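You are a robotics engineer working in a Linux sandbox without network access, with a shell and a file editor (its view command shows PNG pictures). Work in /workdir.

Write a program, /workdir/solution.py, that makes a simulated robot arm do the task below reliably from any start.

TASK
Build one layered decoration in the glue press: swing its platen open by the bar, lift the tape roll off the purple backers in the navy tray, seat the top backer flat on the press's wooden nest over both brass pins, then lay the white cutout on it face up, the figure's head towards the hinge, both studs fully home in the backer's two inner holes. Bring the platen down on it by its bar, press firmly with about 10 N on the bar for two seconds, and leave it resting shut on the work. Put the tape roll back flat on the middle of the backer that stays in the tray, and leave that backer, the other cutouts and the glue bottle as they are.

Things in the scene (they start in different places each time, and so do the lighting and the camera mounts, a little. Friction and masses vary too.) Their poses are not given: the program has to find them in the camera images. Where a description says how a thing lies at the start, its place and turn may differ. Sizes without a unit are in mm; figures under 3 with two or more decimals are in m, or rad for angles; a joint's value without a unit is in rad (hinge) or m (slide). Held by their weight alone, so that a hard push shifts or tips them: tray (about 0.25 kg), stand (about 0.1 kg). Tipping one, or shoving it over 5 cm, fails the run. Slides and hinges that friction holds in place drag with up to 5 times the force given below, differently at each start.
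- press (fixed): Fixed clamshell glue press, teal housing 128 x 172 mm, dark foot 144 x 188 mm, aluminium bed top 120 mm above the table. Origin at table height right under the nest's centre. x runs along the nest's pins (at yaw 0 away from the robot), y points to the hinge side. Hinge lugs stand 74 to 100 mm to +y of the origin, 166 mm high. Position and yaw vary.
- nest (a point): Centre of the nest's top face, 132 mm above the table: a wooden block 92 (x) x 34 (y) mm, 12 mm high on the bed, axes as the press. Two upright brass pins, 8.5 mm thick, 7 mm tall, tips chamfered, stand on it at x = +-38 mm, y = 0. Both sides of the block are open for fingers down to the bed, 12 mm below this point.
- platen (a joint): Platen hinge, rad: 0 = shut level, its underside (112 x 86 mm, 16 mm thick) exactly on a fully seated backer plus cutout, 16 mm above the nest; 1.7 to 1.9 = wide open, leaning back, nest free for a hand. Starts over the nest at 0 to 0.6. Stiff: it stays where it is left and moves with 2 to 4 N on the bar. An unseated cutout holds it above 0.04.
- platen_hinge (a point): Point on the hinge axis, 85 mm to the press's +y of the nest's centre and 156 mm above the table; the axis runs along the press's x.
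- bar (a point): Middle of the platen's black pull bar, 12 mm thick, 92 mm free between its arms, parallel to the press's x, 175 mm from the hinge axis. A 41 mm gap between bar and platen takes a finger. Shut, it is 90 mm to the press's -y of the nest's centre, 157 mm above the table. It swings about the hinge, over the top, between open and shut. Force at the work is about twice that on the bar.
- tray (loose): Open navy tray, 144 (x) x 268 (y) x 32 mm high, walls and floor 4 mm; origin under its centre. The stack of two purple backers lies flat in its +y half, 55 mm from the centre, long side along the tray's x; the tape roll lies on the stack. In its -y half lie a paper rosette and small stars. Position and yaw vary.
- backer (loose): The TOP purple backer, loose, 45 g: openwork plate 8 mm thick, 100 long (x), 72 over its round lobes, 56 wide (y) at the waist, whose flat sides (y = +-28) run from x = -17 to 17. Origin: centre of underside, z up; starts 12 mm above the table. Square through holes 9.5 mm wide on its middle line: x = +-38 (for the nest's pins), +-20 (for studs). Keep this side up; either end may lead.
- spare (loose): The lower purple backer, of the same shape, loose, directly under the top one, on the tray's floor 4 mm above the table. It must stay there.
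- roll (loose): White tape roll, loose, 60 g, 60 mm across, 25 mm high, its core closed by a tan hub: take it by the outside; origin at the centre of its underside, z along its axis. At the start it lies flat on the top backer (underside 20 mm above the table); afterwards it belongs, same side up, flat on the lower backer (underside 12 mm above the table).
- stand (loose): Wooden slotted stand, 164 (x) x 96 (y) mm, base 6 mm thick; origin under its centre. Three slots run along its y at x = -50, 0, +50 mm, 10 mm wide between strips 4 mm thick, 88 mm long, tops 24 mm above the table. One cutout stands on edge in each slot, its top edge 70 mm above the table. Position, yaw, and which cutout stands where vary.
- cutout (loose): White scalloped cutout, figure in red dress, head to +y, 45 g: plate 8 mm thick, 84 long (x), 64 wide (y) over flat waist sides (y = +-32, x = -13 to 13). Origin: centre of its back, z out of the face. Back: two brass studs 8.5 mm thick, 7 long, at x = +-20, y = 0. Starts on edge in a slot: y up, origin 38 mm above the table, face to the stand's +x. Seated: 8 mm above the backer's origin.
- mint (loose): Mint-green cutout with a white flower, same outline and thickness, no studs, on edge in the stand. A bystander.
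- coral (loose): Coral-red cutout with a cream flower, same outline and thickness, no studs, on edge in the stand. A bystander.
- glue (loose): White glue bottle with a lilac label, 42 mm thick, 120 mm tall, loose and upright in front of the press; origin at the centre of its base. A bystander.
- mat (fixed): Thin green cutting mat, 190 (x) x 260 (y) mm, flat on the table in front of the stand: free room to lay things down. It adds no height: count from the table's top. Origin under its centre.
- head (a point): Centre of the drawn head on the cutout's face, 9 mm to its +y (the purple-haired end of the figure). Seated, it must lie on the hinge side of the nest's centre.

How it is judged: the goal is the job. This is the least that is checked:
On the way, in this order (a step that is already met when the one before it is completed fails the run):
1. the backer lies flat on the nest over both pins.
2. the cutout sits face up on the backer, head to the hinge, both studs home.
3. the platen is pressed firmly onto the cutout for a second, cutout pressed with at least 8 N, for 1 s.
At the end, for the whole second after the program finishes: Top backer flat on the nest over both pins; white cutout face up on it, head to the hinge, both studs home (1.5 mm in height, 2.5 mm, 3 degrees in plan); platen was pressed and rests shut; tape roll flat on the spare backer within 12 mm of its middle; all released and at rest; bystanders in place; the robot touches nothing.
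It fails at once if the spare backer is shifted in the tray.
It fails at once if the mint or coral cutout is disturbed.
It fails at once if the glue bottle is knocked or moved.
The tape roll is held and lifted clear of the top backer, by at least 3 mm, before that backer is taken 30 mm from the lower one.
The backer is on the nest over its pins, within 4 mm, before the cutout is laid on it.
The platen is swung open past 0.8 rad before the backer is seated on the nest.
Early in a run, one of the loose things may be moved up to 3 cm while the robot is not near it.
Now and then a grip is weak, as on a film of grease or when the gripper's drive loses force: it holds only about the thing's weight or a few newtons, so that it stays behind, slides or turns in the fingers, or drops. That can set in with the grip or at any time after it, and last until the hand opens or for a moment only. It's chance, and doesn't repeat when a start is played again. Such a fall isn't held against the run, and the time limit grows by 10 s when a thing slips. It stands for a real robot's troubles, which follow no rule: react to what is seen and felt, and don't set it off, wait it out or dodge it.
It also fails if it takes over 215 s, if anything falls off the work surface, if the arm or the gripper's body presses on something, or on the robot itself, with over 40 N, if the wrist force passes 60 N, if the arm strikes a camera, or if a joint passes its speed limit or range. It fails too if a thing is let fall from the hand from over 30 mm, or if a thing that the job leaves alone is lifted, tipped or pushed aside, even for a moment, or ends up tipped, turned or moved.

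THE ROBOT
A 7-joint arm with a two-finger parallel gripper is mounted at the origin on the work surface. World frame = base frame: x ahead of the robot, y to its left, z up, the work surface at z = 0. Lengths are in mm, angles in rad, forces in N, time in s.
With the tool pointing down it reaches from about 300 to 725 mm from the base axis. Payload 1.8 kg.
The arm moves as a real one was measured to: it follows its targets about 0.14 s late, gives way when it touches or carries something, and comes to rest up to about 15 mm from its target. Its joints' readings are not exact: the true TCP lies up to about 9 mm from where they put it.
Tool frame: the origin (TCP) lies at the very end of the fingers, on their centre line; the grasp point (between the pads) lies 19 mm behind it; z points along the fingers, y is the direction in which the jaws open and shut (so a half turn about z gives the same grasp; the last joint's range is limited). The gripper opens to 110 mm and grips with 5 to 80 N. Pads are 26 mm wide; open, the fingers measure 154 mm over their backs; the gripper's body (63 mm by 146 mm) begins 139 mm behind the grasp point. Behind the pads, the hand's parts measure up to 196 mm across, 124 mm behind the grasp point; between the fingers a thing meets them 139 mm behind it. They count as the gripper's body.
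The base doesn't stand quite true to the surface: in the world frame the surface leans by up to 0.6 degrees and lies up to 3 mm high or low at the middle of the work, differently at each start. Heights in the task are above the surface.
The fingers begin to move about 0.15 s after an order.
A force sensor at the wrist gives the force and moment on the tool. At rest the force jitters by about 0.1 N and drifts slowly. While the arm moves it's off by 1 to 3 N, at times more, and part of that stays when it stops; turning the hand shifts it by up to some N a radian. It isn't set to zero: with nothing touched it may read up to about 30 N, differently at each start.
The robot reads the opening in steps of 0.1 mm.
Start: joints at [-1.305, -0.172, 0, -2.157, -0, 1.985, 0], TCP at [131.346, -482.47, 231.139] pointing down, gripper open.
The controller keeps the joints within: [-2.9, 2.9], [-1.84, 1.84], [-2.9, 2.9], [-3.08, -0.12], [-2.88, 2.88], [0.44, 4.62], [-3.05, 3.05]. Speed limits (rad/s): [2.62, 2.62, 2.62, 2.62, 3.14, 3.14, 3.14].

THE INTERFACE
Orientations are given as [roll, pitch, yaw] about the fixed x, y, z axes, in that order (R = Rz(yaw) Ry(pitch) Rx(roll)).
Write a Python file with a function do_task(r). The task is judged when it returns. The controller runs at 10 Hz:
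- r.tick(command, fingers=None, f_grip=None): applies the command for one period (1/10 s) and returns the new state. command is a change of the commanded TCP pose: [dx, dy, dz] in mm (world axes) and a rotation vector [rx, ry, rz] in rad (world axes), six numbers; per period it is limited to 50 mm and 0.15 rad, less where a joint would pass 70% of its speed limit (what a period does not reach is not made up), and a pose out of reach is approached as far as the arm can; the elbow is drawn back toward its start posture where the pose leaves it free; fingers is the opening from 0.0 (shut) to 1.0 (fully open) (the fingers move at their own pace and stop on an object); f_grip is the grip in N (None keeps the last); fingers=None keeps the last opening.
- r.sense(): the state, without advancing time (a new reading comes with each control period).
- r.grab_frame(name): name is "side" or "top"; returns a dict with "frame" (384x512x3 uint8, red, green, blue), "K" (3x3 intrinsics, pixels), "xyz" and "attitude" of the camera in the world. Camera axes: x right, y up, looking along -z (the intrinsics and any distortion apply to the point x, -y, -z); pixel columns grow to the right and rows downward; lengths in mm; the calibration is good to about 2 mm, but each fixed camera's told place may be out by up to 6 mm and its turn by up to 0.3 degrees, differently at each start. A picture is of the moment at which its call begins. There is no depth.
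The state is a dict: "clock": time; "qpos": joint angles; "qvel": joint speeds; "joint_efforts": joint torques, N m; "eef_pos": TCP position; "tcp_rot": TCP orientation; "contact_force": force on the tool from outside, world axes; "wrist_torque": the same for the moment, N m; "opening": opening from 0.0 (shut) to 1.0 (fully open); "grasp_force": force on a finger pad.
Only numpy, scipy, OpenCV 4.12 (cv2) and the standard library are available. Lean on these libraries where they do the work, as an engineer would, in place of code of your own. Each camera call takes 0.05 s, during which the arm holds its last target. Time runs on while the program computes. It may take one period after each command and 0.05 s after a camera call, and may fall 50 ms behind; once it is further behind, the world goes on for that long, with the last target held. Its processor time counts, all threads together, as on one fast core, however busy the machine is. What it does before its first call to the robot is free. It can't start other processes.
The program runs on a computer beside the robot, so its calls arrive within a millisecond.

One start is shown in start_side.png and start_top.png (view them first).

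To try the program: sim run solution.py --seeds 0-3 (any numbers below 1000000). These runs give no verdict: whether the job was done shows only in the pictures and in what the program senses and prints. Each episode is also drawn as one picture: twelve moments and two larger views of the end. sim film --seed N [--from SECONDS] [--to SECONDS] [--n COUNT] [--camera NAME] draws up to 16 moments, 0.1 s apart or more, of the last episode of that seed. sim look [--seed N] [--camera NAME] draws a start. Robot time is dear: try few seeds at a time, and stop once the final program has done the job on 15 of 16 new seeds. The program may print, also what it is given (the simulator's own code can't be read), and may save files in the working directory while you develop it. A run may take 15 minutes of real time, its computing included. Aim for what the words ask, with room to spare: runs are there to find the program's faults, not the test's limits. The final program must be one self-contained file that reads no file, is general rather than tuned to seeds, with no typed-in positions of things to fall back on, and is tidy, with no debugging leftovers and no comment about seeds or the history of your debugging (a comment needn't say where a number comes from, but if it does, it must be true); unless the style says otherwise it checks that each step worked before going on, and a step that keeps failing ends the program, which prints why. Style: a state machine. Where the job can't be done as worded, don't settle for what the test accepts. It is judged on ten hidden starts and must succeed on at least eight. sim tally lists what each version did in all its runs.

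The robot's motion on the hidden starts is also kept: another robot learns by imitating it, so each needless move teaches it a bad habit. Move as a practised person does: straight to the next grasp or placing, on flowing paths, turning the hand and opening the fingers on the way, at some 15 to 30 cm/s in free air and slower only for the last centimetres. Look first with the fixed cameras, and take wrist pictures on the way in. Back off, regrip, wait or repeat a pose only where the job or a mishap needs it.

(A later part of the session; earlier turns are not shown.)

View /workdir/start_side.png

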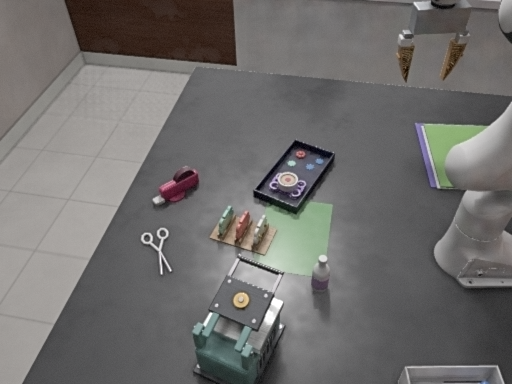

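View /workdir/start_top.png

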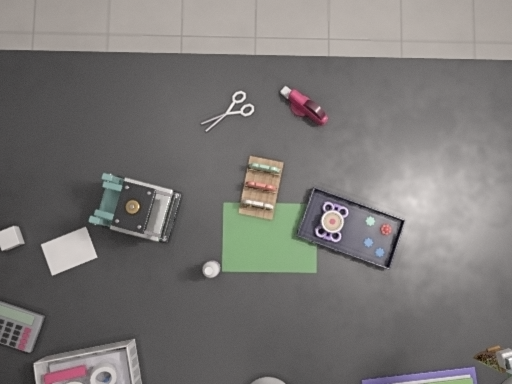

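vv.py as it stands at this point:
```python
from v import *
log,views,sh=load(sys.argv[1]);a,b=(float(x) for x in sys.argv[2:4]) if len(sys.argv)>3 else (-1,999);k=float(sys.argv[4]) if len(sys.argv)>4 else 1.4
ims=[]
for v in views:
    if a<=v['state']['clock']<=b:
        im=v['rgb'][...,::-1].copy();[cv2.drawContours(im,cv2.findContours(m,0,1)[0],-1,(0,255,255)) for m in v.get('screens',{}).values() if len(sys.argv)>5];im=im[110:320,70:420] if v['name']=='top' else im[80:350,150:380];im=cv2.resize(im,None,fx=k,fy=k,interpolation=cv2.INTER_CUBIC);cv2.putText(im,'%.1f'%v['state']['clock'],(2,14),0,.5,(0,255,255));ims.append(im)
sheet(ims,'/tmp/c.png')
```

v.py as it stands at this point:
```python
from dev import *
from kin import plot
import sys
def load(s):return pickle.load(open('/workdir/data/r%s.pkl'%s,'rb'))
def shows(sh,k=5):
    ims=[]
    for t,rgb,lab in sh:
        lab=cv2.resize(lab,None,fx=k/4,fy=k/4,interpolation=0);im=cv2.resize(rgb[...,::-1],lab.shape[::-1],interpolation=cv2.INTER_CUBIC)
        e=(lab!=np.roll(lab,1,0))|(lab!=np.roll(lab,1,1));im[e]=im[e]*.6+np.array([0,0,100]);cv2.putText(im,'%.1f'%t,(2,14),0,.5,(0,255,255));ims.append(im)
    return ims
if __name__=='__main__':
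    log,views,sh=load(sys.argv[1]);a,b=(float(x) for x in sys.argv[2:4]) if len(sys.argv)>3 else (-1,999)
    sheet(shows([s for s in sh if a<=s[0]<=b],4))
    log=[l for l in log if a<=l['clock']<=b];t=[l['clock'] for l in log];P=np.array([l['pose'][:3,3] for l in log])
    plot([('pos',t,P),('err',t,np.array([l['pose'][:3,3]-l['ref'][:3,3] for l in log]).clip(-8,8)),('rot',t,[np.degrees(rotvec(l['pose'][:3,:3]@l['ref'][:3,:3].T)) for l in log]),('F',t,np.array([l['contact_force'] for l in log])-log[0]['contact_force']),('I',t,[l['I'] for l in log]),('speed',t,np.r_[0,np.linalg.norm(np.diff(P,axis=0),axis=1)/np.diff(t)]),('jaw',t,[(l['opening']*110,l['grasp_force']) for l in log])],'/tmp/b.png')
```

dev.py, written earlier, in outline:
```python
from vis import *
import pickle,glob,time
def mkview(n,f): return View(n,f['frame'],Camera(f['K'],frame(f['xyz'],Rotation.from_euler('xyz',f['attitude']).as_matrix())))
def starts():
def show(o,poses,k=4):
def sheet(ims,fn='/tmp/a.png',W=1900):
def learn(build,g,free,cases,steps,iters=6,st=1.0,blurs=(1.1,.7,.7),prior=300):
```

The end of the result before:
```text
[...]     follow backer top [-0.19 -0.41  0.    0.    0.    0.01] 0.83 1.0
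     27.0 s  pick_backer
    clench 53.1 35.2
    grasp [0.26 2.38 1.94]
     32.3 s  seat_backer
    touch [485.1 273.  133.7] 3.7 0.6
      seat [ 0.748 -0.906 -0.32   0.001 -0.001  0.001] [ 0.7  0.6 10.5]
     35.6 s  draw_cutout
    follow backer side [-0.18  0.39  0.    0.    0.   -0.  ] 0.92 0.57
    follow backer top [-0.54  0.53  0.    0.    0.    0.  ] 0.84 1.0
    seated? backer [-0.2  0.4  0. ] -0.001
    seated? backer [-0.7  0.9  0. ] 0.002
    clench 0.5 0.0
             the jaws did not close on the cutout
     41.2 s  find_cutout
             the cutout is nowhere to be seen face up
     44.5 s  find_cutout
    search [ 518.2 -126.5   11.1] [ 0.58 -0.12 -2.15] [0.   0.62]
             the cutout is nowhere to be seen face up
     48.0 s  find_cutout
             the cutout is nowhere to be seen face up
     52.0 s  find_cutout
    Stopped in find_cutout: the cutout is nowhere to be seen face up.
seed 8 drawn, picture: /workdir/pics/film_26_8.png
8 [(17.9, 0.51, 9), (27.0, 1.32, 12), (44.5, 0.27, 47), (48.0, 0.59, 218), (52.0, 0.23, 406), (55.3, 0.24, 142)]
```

```bash
cd /workdir && ./L 8 'swing|update' | grep -E "stand|draw_c|hand|glue"; python3 vv.py 8 35 45 2.2 s; python3 v.py 8 34 57
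```

View /tmp/c.png

View /tmp/b.png

```text
    stand [('top', ([1016.5,   21.6,    0. ]), (-1.573))]
    glue [382. 138.] 2166.9062
    hand [496. 170. 209.] [4.7 3.4] 0.8 1.0
    hand [ 558. -272.   80.] [ 0.6 -2.3] 0.76 1.0
    glue [386. 146.] 2151.7246
    follow stand [63.453 -5.651  0.     0.     0.    -0.025] 0.97 1.0
    stand [('side', ([1079.1,   19.4,    0. ]), (-1.598))]
    hand [ 556. -271.   47.] [ 0.4 -0.3] 0.8 1.0
    hand [494. 215. 159.] [0.7 3.5] 0.66 1.0
    hand [482. 273. 166.] [ 0.3 -1.4] 0.76 0.87
     35.6 s  draw_cutout
    follow stand [45.46   9.986  0.     0.     0.     0.025] 0.97 1.0
    stand [('top', ([1124. ,   29.5,    0. ]), (-1.573))]
    hand [804. 165. 153.] [-0.2 -1.8] 0.89 1.0
    follow stand [10.029 -1.3    0.     0.     0.     0.027] 0.98 1.0
    stand [('side', ([1134.1,   28.1,    0. ]), (-1.546))]
```

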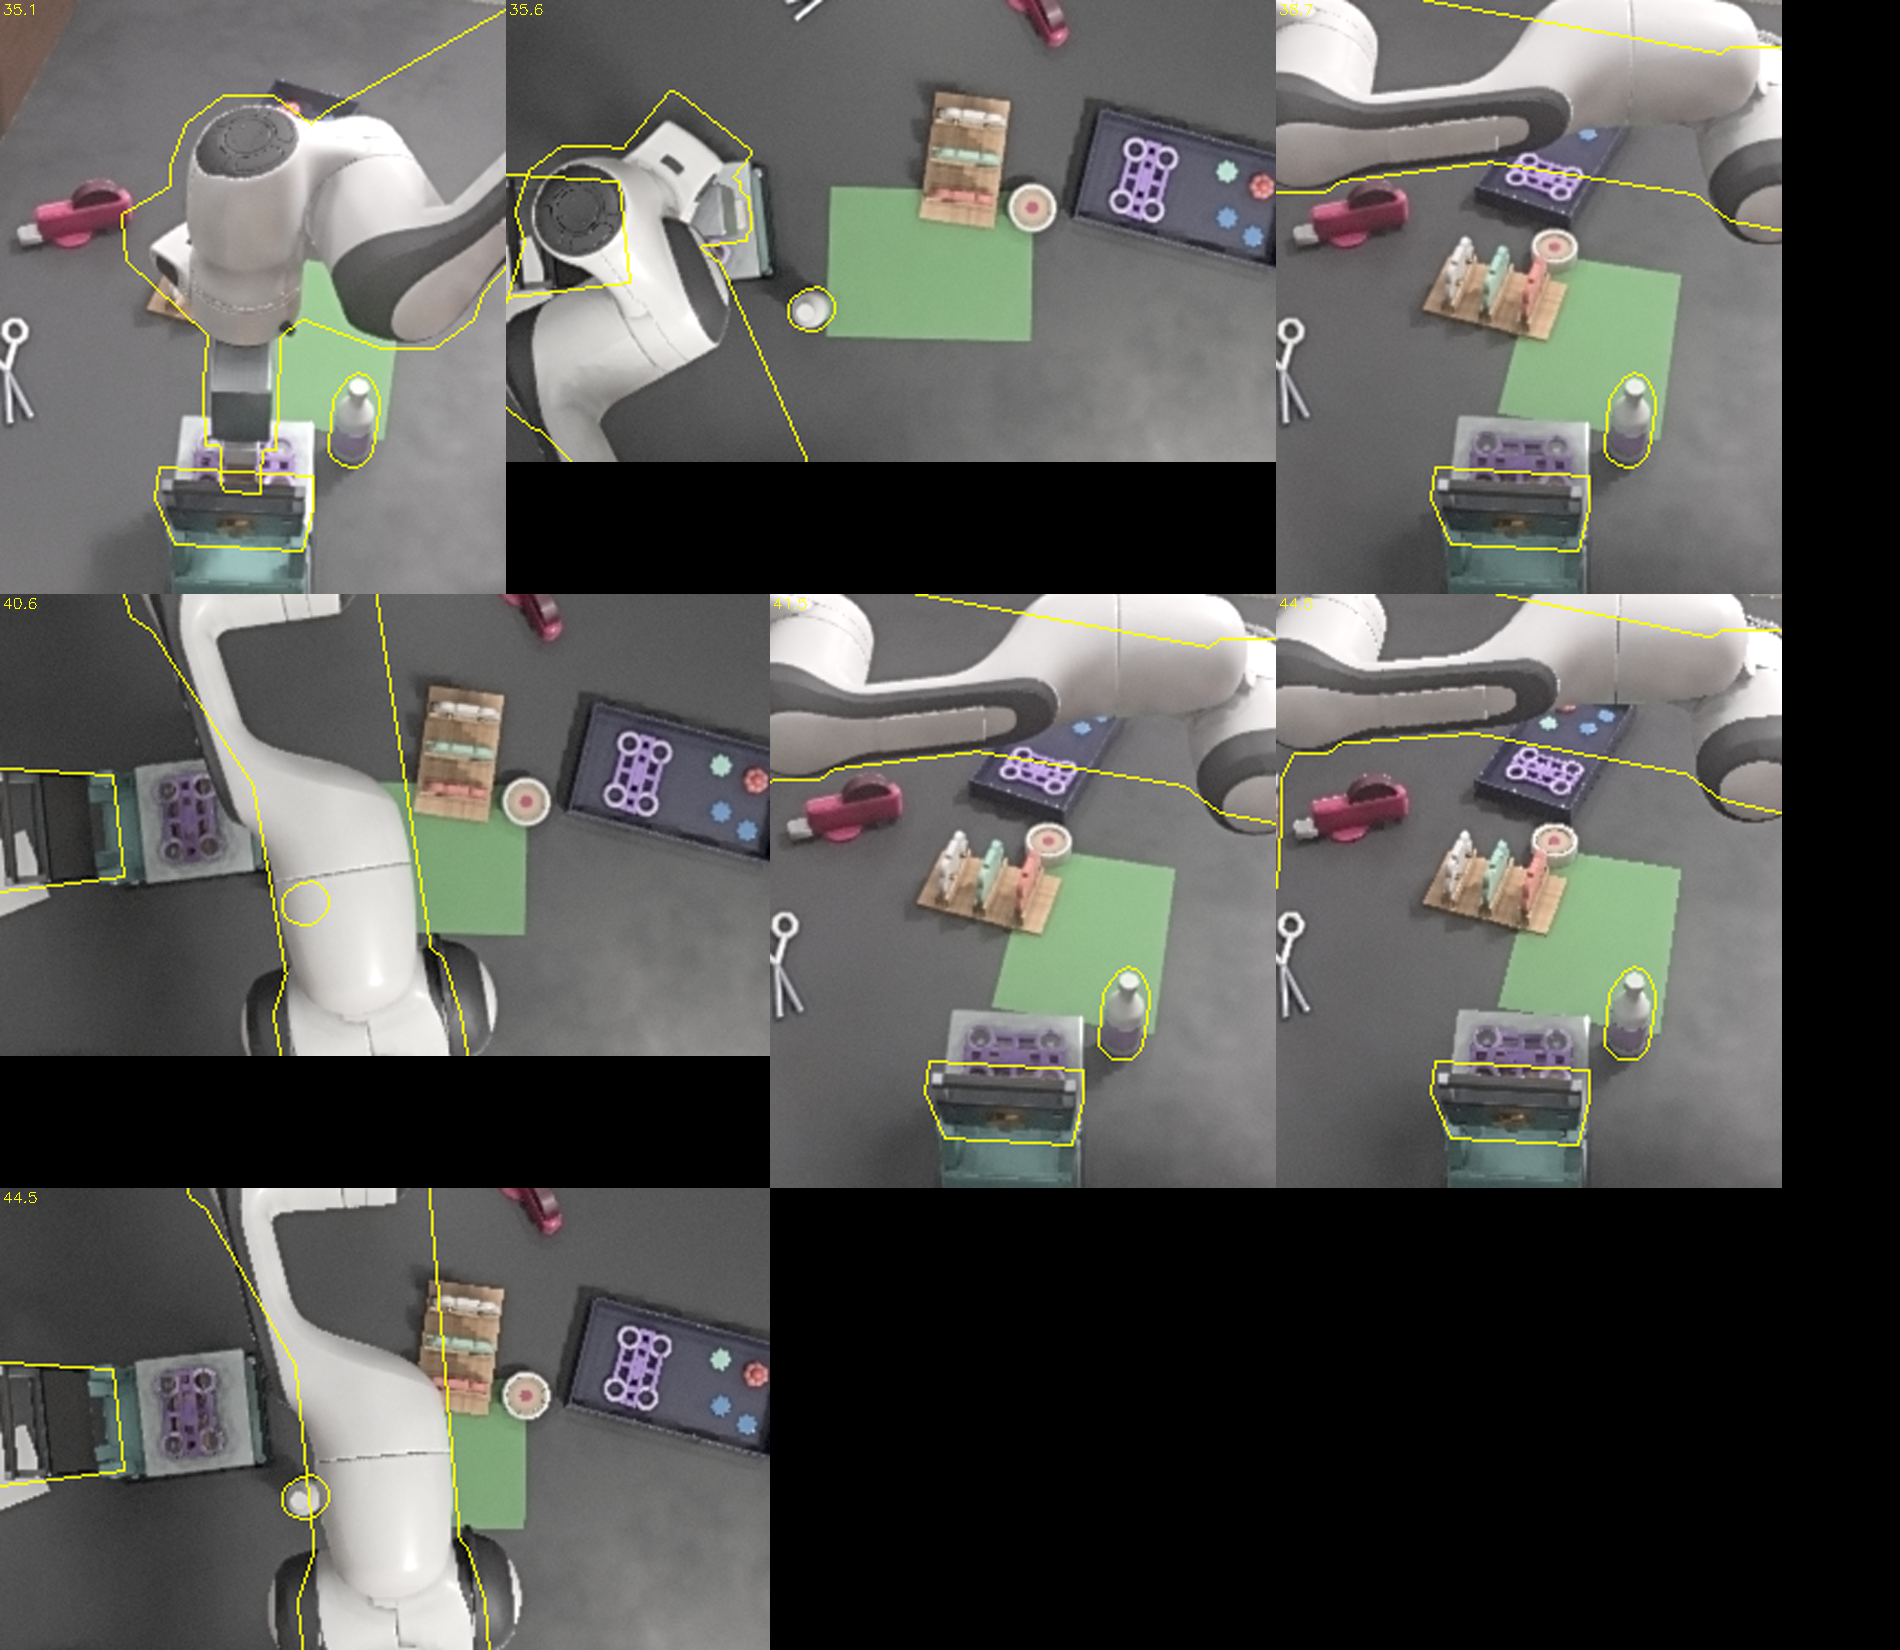

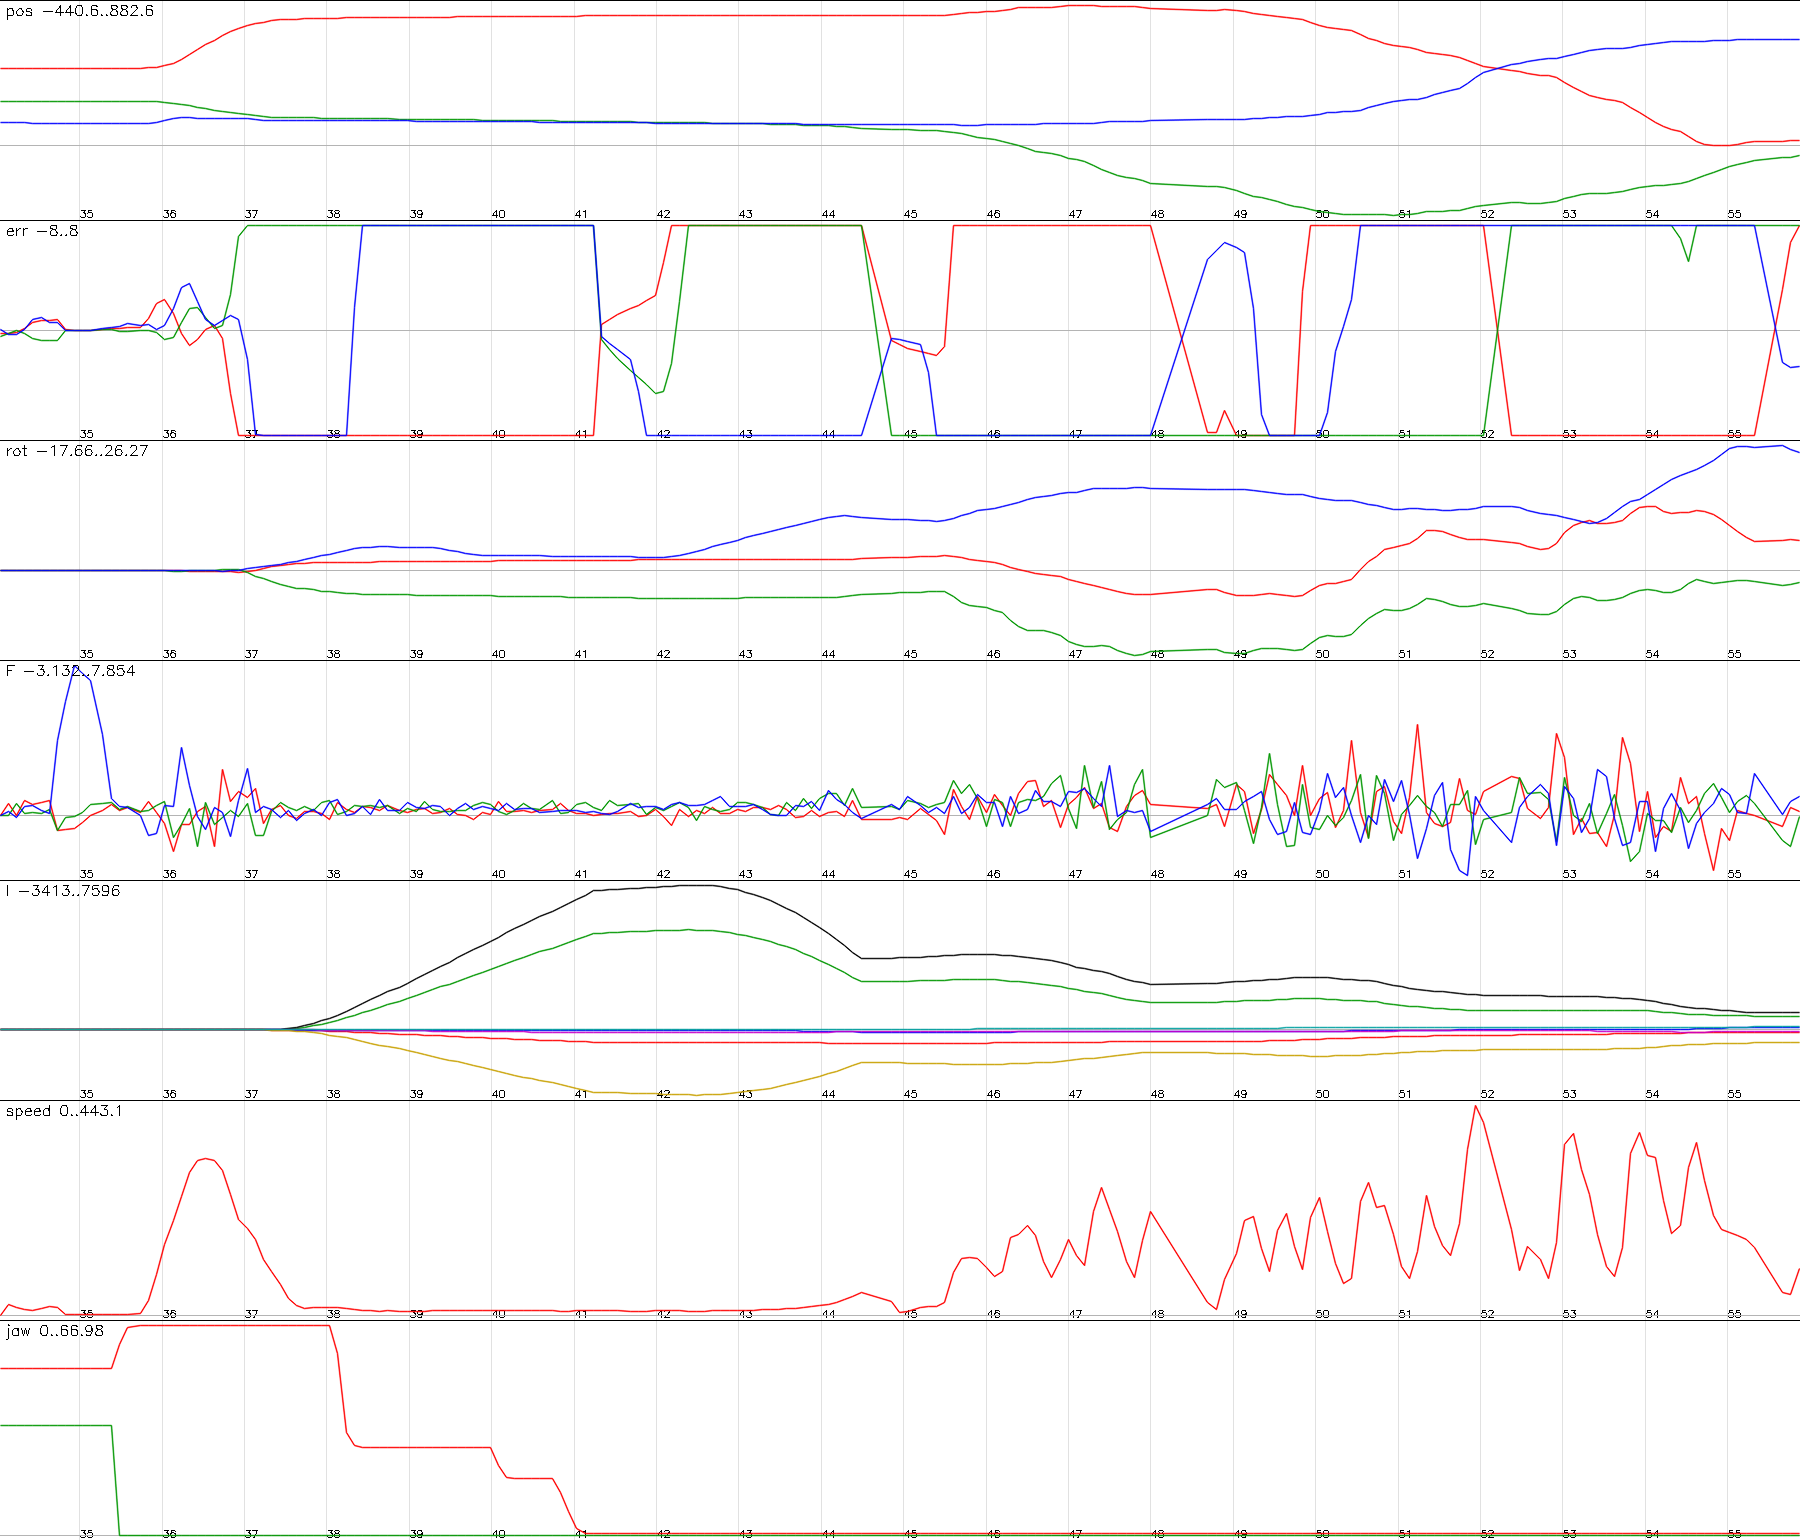

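```bash
cd /workdir && cat probe0.py; cat > probe2.py <<'E'
import pickle
def do_task(r):
    s=r.sense();fr={n:[r.grab_frame(n)] for n in('side','top')}
    pickle.dump((s,fr),open('/workdir/data/start_%d.pkl'%round(fr['top'][0]['xyz'][0]*1000),'wb'))
E
ls data/start*; sim run probe2.py --seeds 100-123 | tail -2; python3 - <<'E'
from dev import *
S=starts();sheet([cv2.resize(t.rgb[...,::-1],None,fx=.6,fy=.6,interpolation=cv2.INTER_AREA) for t,s in S],W=1850)
E
```

View /tmp/a.png

```text
import pickle, time, os, numpy as np
def do_task(r):
    s=r.sense()
    fr={n:[r.grab_frame(n) for _ in range(3)] for n in ('top','side')}
    k=len([f for f in os.listdir('/workdir/data') if f.startswith('start')])
    pickle.dump((s,fr),open('/workdir/data/start_%d.pkl'%time.time_ns(),'wb'))
    np.set_printoptions(precision=4,suppress=True)
    print(s)
    for n in fr: print({k:v for k,v in fr[n][0].items() if k!='frame'})
data/start_1799216056629129902.pkl
data/start_1799216057049615040.pkl
data/start_1799216058090326273.pkl
data/start_1799216058473878145.pkl
data/start_1799216061776845145.pkl
data/start_1799216063075397920.pkl
data/start_1799216064390702212.pkl
data/start_1799216064659251046.pkl
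  peaks (forces smoothed over 0.04 s; joint_speed as a share of its limit): {'wrist_N': 0.07, 'joint_speed': 0.0}
24 run
```

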